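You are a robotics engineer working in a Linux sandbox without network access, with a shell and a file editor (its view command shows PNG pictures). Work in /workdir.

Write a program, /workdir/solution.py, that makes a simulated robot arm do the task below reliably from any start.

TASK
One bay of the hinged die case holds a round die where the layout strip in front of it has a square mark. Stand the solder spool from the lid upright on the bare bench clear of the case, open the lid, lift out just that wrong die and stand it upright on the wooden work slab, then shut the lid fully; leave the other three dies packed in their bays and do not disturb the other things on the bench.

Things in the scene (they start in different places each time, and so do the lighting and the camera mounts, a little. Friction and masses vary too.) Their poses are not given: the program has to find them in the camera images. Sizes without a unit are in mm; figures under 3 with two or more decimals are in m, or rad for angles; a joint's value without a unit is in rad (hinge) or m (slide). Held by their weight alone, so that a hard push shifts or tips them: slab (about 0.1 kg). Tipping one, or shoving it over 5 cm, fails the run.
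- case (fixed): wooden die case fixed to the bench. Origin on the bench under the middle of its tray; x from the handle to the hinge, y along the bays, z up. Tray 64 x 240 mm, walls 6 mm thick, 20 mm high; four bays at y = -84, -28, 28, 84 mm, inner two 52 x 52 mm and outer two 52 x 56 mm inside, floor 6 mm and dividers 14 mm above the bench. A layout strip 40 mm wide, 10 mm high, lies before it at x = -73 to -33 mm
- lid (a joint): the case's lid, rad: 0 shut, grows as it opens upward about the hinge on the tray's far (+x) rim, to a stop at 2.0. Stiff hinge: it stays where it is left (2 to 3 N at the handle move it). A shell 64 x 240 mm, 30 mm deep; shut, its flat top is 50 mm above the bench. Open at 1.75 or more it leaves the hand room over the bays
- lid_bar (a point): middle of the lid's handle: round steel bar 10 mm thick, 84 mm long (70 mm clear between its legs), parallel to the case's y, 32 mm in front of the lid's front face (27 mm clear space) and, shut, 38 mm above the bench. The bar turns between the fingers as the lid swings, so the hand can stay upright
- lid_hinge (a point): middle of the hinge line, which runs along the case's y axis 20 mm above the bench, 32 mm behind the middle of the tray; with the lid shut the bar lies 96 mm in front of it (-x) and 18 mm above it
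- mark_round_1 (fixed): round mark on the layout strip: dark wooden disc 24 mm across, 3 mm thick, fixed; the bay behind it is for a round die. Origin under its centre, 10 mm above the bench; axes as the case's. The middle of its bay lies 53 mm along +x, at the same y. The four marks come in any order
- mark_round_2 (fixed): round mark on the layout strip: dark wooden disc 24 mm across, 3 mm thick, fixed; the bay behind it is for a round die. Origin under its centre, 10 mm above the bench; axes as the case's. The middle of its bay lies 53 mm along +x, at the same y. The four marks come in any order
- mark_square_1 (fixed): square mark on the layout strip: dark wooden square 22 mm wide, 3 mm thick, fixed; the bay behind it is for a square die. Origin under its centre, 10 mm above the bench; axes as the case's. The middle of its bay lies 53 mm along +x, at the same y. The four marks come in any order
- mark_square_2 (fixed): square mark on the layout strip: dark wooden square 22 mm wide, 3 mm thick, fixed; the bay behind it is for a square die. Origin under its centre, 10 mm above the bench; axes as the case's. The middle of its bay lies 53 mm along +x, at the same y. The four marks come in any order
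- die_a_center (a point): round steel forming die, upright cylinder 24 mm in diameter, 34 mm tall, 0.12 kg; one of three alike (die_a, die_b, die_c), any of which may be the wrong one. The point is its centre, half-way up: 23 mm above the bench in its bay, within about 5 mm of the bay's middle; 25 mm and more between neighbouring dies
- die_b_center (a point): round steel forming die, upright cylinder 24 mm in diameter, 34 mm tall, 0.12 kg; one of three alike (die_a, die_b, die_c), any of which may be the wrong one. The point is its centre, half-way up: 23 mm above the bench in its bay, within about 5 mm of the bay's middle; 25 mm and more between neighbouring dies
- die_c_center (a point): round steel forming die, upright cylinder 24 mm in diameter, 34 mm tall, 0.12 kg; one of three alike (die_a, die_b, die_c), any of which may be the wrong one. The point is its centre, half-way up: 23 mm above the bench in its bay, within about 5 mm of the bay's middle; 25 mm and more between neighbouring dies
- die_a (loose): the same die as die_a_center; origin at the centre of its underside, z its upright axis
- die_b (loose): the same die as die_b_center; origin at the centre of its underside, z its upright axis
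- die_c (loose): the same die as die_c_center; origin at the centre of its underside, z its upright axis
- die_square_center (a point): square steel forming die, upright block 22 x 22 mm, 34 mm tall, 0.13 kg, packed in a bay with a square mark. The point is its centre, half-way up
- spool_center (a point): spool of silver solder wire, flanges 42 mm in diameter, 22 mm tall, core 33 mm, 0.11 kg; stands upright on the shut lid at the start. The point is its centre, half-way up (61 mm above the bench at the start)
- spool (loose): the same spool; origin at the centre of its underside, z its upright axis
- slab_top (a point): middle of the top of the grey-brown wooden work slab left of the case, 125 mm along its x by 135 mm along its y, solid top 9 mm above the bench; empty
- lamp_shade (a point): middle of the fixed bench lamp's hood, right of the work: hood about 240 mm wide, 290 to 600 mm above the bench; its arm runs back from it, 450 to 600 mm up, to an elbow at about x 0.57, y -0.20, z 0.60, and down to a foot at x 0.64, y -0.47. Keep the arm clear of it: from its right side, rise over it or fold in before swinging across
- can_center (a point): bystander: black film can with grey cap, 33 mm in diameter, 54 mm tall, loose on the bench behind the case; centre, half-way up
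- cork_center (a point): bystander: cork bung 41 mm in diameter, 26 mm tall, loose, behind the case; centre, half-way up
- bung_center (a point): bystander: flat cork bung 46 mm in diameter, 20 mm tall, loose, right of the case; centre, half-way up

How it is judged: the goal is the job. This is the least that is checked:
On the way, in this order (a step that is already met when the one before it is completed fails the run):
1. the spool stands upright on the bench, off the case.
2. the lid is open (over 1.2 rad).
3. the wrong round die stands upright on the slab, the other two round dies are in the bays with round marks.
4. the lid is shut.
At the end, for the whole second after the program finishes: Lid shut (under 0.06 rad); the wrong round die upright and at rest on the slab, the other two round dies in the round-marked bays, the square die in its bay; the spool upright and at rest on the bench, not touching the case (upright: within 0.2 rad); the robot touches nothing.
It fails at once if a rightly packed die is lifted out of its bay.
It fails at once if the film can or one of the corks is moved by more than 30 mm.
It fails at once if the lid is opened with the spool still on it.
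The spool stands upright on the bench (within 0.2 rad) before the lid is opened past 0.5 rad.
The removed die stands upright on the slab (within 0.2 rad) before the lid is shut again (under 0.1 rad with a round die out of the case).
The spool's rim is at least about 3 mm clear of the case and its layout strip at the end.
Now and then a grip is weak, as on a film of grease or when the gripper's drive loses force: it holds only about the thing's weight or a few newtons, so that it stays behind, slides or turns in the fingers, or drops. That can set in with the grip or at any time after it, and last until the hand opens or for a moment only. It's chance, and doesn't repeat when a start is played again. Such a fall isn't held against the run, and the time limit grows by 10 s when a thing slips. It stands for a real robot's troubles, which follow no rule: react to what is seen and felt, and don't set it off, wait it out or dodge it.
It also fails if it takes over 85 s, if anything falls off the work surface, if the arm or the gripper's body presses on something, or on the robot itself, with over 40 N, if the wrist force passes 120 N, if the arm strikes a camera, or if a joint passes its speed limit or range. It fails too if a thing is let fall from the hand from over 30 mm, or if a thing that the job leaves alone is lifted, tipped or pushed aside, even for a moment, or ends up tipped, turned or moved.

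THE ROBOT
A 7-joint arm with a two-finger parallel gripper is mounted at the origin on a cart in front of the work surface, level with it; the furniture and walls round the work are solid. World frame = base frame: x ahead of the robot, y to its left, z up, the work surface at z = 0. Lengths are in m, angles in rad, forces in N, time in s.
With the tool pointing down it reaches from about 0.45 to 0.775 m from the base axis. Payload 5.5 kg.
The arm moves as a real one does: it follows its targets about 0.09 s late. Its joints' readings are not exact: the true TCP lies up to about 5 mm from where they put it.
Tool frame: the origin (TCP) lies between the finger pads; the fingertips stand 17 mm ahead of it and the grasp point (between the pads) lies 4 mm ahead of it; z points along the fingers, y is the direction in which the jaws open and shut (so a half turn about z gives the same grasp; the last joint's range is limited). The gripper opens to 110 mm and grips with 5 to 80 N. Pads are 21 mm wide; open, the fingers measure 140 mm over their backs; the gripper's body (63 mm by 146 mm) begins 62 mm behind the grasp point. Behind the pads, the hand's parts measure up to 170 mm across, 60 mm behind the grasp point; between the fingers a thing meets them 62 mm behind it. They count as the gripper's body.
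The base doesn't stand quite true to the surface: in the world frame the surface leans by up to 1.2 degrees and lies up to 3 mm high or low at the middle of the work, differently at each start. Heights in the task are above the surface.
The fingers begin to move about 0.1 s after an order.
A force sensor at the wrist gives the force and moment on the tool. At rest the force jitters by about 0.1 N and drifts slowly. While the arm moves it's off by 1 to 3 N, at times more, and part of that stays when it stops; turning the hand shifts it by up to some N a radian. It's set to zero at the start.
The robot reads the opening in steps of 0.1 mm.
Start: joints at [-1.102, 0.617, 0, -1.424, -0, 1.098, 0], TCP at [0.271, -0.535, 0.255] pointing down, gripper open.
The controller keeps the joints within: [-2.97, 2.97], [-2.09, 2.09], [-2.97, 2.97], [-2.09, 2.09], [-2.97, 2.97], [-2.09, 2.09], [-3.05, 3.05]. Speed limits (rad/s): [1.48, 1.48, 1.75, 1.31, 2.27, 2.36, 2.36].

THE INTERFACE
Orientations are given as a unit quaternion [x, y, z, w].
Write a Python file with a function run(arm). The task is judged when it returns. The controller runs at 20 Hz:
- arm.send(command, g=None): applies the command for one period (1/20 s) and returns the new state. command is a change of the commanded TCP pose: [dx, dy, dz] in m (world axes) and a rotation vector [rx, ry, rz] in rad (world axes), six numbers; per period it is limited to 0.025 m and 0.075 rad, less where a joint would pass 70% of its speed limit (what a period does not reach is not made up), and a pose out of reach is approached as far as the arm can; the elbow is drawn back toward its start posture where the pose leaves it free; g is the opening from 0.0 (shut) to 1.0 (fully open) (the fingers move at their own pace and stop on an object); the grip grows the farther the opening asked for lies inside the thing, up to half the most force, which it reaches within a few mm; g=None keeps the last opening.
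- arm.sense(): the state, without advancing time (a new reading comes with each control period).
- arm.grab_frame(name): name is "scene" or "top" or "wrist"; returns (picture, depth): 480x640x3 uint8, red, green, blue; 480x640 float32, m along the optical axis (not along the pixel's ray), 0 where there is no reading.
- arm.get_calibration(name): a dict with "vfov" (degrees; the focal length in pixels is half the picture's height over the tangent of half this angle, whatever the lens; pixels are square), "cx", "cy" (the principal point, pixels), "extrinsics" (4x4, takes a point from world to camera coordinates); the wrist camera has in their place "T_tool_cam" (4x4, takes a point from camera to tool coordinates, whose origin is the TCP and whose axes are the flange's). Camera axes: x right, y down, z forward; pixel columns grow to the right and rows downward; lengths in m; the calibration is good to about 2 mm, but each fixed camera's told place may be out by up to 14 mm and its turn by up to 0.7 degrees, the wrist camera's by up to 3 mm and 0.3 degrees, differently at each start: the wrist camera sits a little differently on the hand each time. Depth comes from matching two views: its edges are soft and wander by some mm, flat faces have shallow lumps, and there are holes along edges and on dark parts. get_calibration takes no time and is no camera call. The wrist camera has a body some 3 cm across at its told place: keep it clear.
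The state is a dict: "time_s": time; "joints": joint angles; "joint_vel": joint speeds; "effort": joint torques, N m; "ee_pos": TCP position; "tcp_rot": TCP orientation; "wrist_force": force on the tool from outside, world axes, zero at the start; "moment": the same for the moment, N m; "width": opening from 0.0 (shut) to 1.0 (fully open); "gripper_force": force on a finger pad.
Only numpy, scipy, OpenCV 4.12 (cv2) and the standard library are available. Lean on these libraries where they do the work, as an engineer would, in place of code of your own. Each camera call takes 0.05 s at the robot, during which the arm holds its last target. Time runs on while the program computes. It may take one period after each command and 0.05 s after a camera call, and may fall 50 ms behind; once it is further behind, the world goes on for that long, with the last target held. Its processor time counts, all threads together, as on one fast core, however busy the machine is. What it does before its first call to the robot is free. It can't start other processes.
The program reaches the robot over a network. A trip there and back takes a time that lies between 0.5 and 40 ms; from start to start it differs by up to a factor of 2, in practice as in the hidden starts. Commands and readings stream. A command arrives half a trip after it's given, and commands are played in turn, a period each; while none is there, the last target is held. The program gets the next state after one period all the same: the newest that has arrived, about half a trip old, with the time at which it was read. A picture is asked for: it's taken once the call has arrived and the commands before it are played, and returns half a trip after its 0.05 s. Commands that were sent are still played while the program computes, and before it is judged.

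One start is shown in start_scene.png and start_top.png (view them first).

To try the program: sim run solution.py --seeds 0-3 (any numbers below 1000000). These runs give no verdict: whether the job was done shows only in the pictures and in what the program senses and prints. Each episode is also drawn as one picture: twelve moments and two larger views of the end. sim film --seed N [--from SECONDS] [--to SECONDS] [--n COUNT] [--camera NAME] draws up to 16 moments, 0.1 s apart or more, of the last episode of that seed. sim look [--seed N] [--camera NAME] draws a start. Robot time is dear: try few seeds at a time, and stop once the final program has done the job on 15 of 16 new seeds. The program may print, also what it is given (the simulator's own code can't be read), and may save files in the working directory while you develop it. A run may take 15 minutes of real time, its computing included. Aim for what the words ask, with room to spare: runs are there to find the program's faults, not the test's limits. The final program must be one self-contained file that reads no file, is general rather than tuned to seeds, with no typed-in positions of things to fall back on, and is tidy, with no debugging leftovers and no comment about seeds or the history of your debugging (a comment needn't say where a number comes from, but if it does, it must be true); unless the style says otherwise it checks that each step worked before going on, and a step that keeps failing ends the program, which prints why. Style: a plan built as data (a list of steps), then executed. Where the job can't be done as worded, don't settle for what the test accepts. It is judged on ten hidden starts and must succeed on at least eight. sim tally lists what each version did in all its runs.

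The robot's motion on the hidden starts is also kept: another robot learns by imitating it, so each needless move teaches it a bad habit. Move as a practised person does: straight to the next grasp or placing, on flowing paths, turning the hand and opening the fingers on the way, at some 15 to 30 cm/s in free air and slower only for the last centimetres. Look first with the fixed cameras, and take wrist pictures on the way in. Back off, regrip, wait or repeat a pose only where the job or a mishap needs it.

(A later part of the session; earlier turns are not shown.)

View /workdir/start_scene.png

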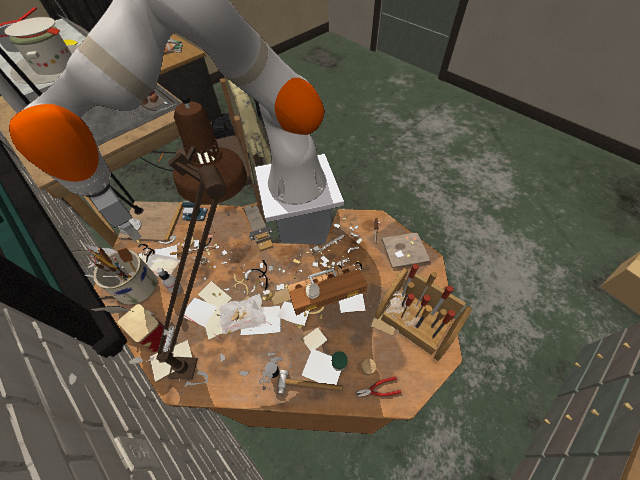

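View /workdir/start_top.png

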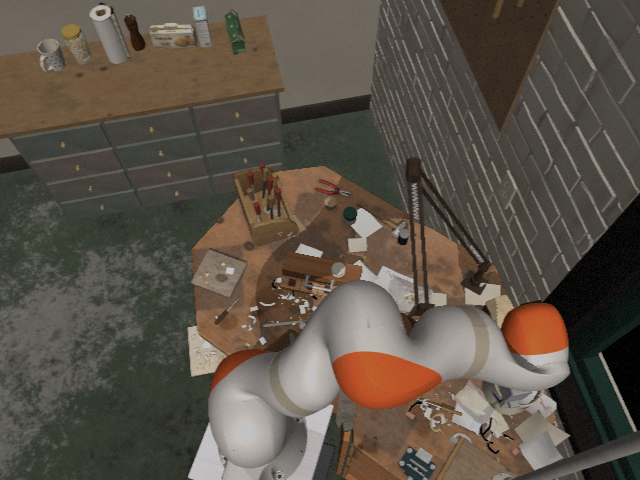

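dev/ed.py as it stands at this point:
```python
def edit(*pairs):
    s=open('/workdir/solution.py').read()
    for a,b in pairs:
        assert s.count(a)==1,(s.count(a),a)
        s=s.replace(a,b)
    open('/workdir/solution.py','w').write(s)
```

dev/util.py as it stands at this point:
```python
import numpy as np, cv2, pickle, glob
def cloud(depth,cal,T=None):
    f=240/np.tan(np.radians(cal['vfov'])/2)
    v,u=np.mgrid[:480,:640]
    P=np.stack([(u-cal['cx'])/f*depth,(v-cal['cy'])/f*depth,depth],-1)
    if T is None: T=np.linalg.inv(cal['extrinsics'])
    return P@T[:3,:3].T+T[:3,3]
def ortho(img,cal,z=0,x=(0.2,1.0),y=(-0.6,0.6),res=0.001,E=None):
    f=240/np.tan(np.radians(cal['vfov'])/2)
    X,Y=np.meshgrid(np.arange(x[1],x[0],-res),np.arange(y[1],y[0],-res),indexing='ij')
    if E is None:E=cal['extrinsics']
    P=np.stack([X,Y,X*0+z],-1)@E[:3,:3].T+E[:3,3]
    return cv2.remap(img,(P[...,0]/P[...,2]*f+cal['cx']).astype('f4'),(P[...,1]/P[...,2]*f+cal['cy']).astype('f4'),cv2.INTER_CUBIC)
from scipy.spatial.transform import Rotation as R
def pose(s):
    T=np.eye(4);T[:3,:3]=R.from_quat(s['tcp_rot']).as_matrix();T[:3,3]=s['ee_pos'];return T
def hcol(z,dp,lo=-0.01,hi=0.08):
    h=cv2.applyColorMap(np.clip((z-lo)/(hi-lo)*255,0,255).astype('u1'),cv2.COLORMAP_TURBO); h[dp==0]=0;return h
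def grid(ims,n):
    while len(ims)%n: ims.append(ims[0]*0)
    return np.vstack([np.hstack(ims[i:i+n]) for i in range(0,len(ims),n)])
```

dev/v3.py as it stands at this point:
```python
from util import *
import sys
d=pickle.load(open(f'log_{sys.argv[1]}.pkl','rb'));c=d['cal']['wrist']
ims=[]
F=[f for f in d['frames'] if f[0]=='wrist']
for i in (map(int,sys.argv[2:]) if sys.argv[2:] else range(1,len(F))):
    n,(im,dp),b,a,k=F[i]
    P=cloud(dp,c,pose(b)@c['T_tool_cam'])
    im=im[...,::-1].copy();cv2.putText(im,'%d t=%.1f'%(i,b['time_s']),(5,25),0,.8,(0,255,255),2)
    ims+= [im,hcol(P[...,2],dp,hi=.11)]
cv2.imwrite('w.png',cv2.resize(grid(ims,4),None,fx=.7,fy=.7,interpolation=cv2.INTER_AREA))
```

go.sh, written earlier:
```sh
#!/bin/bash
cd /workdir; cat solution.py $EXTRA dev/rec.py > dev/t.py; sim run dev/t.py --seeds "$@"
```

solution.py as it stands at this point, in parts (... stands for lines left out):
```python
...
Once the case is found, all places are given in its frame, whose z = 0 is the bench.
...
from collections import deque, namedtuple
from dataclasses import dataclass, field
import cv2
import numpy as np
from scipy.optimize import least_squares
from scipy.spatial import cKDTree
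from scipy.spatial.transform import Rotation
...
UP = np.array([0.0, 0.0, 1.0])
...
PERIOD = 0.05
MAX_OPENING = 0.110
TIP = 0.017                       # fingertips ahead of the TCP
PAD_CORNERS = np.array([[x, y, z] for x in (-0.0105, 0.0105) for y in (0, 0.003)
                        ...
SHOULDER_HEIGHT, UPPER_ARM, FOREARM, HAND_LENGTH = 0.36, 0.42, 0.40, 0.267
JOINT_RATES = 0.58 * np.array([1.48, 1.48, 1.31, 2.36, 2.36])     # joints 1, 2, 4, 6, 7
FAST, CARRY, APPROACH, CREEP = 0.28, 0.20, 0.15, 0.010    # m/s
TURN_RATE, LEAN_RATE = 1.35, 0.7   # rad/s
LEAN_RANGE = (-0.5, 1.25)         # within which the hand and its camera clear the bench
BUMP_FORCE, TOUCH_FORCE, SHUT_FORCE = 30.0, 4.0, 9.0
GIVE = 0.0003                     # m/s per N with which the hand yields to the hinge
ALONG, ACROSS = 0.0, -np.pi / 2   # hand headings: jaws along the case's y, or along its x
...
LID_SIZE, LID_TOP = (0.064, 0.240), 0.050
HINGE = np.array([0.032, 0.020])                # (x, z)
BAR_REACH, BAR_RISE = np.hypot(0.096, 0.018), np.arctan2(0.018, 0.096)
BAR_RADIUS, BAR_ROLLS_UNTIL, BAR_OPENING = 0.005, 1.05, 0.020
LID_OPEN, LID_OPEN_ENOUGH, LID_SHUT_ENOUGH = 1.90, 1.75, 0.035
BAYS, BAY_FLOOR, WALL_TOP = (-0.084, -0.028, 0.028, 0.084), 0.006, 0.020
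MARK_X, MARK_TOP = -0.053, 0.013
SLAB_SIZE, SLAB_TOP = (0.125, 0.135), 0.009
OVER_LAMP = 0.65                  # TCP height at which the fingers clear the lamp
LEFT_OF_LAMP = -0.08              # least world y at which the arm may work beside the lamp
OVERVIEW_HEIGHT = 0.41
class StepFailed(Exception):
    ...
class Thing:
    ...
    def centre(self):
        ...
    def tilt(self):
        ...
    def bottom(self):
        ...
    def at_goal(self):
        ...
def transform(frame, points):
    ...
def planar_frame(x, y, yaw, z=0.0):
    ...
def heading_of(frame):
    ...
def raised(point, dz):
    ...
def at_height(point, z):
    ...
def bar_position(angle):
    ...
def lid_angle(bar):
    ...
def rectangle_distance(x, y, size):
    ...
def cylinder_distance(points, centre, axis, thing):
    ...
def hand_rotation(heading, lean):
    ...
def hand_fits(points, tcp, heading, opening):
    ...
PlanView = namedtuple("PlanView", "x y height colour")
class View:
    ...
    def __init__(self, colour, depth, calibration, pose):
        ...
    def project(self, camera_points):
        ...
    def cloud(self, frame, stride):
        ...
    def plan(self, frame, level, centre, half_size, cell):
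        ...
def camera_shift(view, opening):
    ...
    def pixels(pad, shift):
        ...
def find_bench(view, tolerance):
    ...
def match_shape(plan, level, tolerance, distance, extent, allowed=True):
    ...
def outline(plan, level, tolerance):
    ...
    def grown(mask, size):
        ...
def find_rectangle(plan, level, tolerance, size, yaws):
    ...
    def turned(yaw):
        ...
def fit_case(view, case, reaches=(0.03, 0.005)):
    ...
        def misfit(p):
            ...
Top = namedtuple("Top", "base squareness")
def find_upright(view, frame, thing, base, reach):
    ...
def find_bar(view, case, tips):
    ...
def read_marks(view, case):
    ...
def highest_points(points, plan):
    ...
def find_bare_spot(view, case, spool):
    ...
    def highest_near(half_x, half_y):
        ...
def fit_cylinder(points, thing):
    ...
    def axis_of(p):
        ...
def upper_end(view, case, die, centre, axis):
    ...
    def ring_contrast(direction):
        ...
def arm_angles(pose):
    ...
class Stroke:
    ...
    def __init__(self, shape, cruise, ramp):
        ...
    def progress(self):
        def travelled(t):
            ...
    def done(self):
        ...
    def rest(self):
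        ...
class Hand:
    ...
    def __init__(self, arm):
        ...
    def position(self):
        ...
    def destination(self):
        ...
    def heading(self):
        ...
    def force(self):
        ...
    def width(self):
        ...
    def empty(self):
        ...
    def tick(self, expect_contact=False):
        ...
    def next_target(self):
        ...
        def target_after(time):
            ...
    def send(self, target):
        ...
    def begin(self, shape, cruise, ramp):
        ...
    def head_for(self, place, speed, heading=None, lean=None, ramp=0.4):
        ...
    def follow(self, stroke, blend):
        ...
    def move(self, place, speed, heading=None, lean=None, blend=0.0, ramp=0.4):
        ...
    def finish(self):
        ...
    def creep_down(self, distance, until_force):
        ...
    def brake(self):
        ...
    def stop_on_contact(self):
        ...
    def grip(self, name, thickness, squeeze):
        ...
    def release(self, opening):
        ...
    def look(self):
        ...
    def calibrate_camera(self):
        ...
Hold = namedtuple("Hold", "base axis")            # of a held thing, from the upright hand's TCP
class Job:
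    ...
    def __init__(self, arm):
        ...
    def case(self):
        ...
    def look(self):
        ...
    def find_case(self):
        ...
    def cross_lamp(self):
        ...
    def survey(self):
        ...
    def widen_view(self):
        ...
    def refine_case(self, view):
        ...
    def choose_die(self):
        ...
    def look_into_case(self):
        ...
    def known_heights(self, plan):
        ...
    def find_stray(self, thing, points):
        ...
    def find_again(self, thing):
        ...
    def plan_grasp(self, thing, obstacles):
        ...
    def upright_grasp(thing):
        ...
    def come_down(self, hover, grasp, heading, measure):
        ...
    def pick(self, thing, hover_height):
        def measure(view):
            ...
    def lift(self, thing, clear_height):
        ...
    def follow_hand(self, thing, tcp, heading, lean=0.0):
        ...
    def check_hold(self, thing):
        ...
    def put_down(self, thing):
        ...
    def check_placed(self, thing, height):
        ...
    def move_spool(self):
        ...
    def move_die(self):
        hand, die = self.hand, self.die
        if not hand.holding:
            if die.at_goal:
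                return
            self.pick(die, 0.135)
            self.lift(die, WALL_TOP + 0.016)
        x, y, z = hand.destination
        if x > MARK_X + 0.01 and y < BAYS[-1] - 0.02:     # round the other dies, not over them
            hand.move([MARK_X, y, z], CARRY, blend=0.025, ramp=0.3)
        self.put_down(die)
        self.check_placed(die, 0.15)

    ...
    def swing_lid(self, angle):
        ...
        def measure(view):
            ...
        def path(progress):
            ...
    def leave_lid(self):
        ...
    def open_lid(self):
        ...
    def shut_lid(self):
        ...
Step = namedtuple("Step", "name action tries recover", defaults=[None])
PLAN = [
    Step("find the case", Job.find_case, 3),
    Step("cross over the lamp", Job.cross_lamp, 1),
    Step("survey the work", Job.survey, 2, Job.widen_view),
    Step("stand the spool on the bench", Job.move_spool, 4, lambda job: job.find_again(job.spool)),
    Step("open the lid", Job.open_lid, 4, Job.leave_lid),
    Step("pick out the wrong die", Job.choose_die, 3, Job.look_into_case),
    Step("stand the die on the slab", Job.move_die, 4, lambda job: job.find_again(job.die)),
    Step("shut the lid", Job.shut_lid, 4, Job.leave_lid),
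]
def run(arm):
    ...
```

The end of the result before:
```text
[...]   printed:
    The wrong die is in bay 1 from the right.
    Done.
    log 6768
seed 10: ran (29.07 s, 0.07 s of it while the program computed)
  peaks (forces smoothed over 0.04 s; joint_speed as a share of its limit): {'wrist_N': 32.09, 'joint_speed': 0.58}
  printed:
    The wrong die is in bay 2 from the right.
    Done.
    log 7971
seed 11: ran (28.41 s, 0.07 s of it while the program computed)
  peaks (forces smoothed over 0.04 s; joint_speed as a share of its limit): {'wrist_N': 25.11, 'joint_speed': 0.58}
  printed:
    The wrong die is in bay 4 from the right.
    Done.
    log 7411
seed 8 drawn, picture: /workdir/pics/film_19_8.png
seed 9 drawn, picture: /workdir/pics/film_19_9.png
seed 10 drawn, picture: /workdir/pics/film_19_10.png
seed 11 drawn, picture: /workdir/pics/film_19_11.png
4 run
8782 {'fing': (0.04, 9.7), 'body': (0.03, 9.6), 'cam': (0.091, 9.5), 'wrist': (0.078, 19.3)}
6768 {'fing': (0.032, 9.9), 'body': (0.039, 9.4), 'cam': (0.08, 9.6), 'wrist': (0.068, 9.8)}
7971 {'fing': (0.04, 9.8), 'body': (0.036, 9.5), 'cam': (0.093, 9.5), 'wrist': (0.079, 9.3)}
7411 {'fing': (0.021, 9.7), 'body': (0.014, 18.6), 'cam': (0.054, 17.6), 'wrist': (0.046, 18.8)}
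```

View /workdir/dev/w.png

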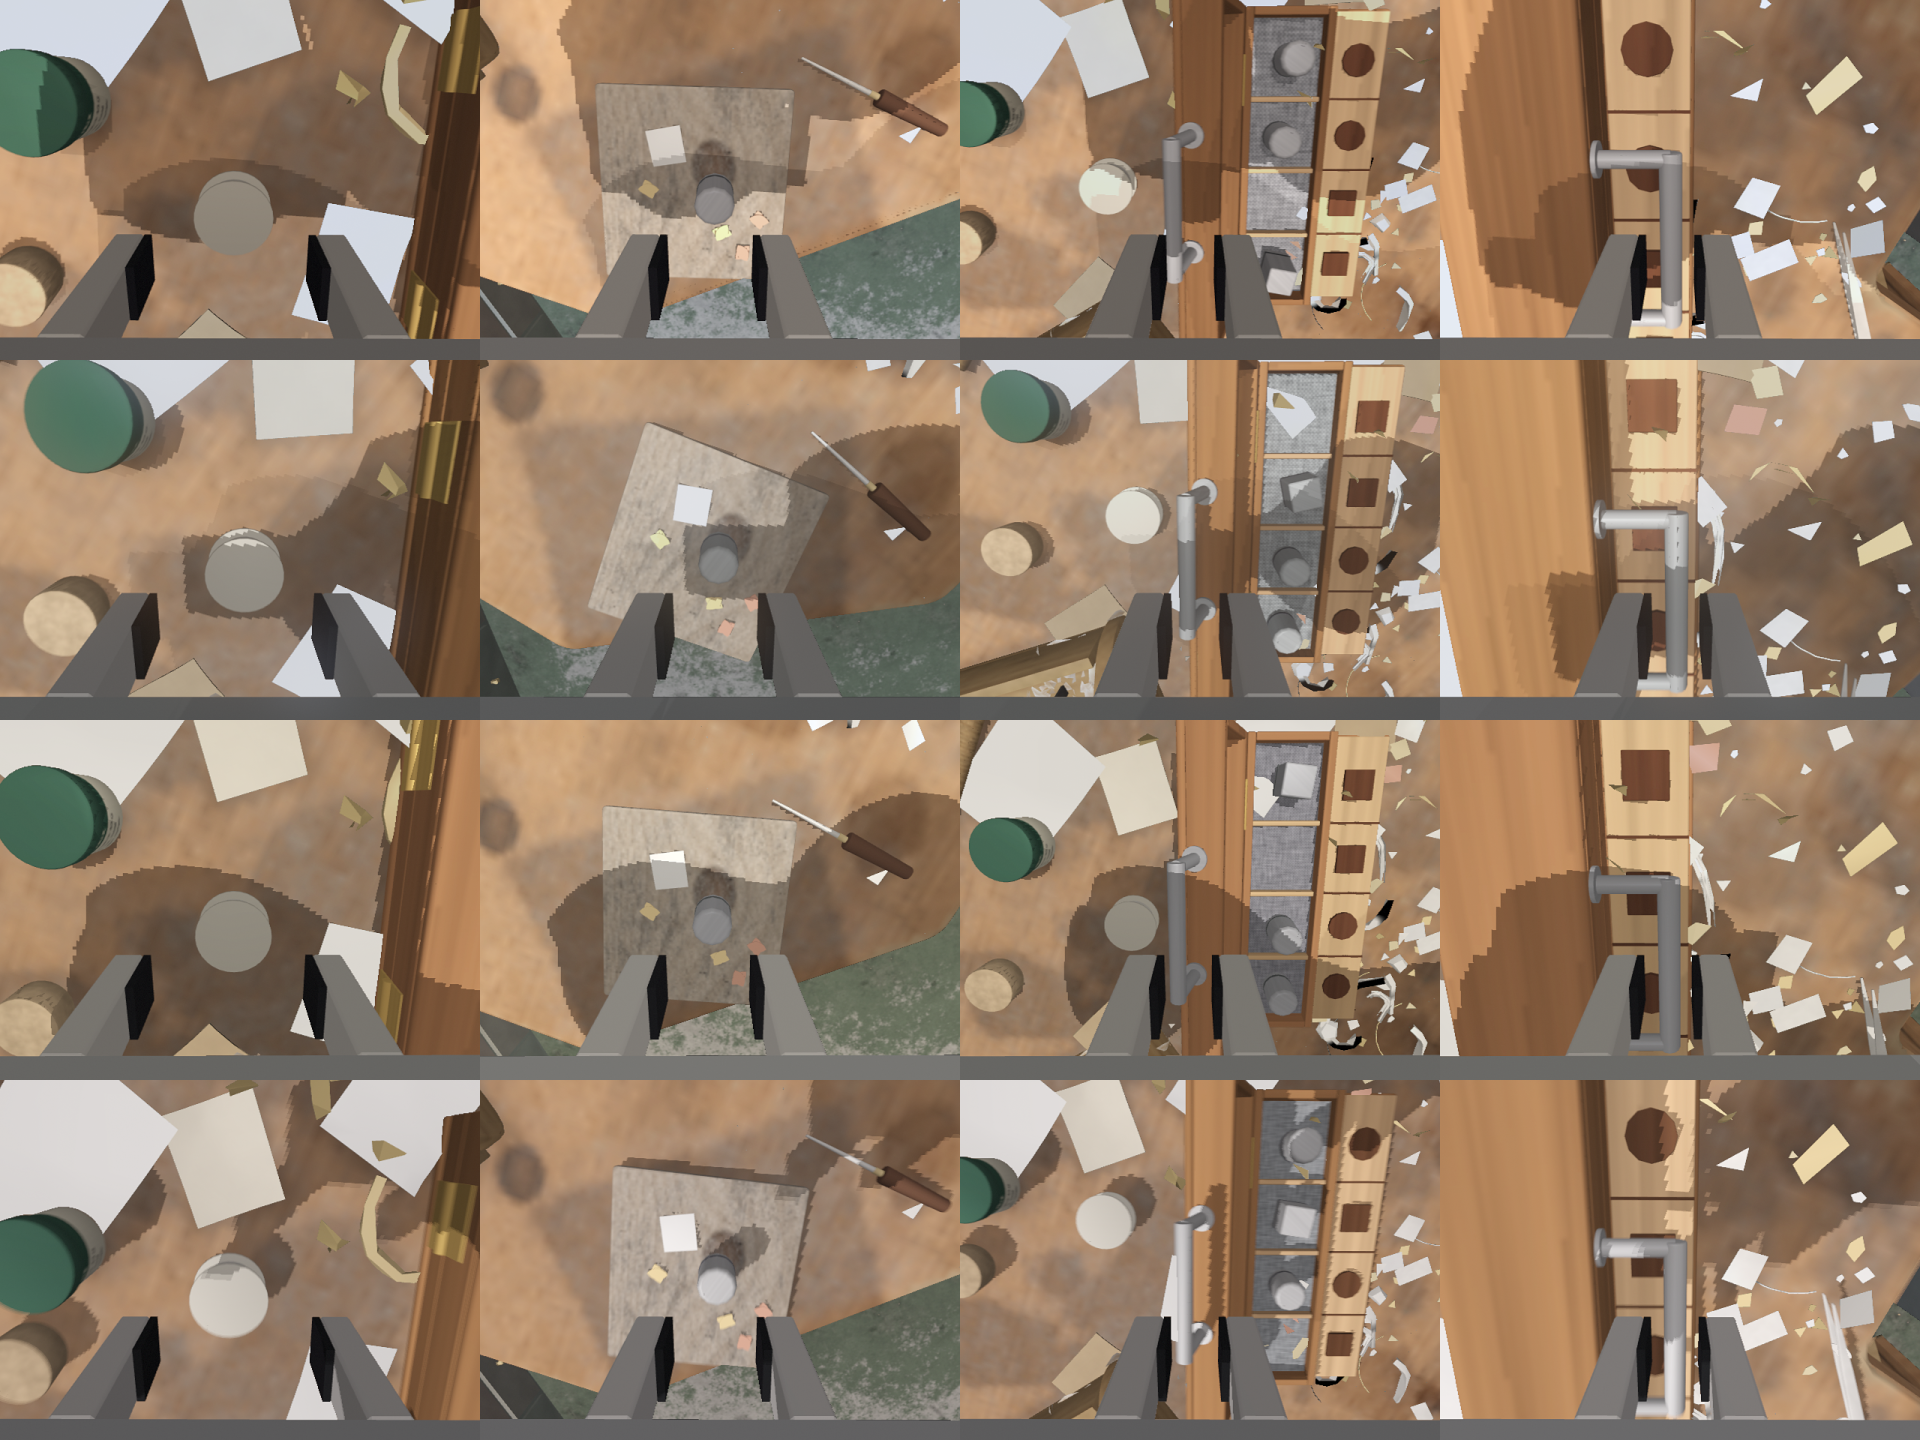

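```bash
cd /workdir/dev; python3 - <<'E'
from ed import edit
edit(('''        if x > MARK_X + 0.01 and y < BAYS[-1] - 0.02:     # round the other dies, not over them
''','''        if x > MARK_X + 0.01 and y < LID_SIZE[1] / 2:     # out by the front, not over other dies
'''))
E
python3 - <<'E'
from util import *
d=pickle.load(open('log_7971.pkl','rb'));t=np.array([l[2]['time_s'] for l in d['log']]);p=np.array([l[2]['ee_pos'] for l in d['log']])
v=np.linalg.norm(np.diff(p,axis=0),axis=1)/np.diff(t)
I=np.full((330,1500,3),255,'u1')
for k in range(4):I[320-k*100]=200
cv2.polylines(I,[np.c_[t[1:]*50,320-v*1000].astype('i4')],False,(200,0,0));cv2.imwrite('w.png',I)
E
cd ..; awk 'length>100' solution.py; sim run solution.py --seeds 100-107
```

View /workdir/dev/w.png

```text
seed 100: ran (28.38 s)
  peaks (forces smoothed over 0.04 s; joint_speed as a share of its limit): {'wrist_N': 31.32, 'joint_speed': 0.58}
  printed:
    The wrong die is in bay 4 from the right.
    Done.
seed 101: ran (29.36 s)
  peaks (forces smoothed over 0.04 s; joint_speed as a share of its limit): {'wrist_N': 27.07, 'joint_speed': 0.58}
  printed:
    The wrong die is in bay 1 from the right.
    Done.
seed 102: ran (28.45 s)
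  peaks (forces smoothed over 0.04 s; joint_speed as a share of its limit): {'wrist_N': 29.07, 'joint_speed': 0.58}
  printed:
    The wrong die is in bay 4 from the right.
    Done.
seed 103: ran (28.84 s)
  peaks (forces smoothed over 0.04 s; joint_speed as a share of its limit): {'wrist_N': 32.13, 'joint_speed': 0.58}
  printed:
    The wrong die is in bay 1 from the right.
    Done.
seed 104: ran (28.7 s)
  peaks (forces smoothed over 0.04 s; joint_speed as a share of its limit): {'wrist_N': 36.44, 'joint_speed': 0.58}
  printed:
    The wrong die is in bay 2 from the right.
    Done.
seed 105: ran (18.07 s)
  peaks (forces smoothed over 0.04 s; joint_speed as a share of its limit): {'wrist_N': 10.28, 'joint_speed': 0.58}
  printed:
    14.9 s, pick out the wrong die: the marks cannot be told apart
    16.6 s, pick out the wrong die: the marks cannot be told apart
    16.8 s, pick out the wrong die: the dies behind the square marks cannot be told apart
    Stopped: could not pick out the wrong die.
seed 106: ran (29.48 s)
  peaks (forces smoothed over 0.04 s; joint_speed as a share of its limit): {'wrist_N': 26.58, 'joint_speed': 0.58}
  printed:
    The wrong die is in bay 3 from the right.
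    Done.
seed 107: ran (28.69 s)
  peaks (forces smoothed over 0.04 s; joint_speed as a share of its limit): {'wrist_N': 35.39, 'joint_speed': 0.58}
  printed:
    The wrong die is in bay 4 from the right.
    Done.
seed 100 drawn, picture: /workdir/pics/film_27_100.png
seed 101 drawn, picture: /workdir/pics/film_27_101.png
seed 102 drawn, picture: /workdir/pics/film_27_102.png
seed 103 drawn, picture: /workdir/pics/film_27_103.png
seed 104 drawn, picture: /workdir/pics/film_27_104.png
seed 105 drawn, picture: /workdir/pics/film_27_105.png
seed 106 drawn, picture: /workdir/pics/film_27_106.png
seed 107 drawn, picture: /workdir/pics/film_27_107.png
8 run
```

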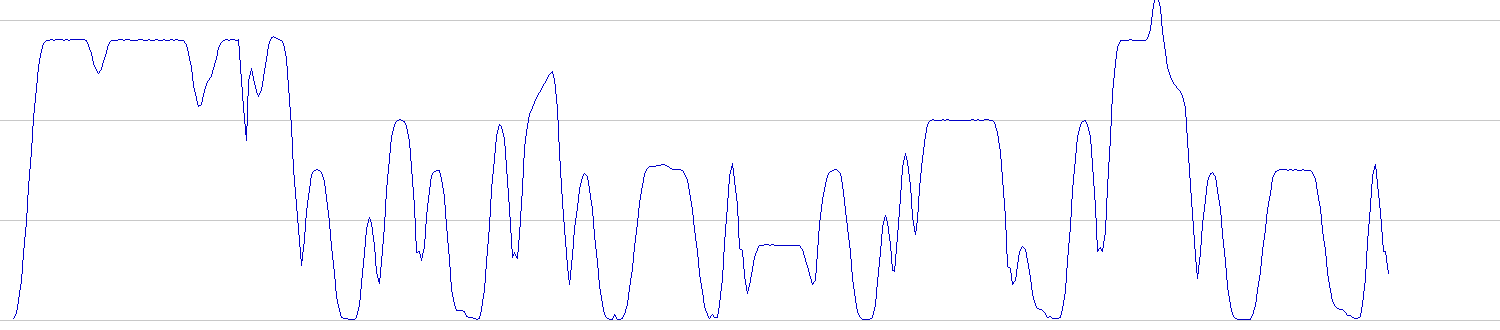

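```bash
cd /workdir/dev; cat > spy.py <<'E'

_rm=read_marks; _V=[]
def read_marks(v,c):
    r=_rm(v,c); print(r.round(2)); _V.append((v.colour,v.depth,v.pose,c))
    import pickle; pickle.dump(_V,open('/workdir/dev/marks.pkl','wb')); return r
E
EXTRA=dev/spy.py ./go.sh 105 | tee out.txt; python3 v3.py $(grep -o 'log [0-9]*' out.txt | cut -c5-) 1 2 5 6 7 8
```

View /workdir/dev/w.png

```text
seed 105: ran (28.75 s, 0.07 s of it while the program computed)
  peaks (forces smoothed over 0.04 s; joint_speed as a share of its limit): {'wrist_N': 24.37, 'joint_speed': 0.58}
  printed:
    [-0.2  -0.08  0.1   0.2 ]
    [-0.23 -0.1   0.26  0.18]
    [-0.21 -0.07  0.06  0.24]
    [-0.29 -0.25  0.21  0.16]
    The wrong die is in bay 3 from the right.
    [-0.24 -0.24  0.25  0.26]
    Done.
    log 1371
seed 105 drawn, picture: /workdir/pics/film_28_105.png
1 run
```

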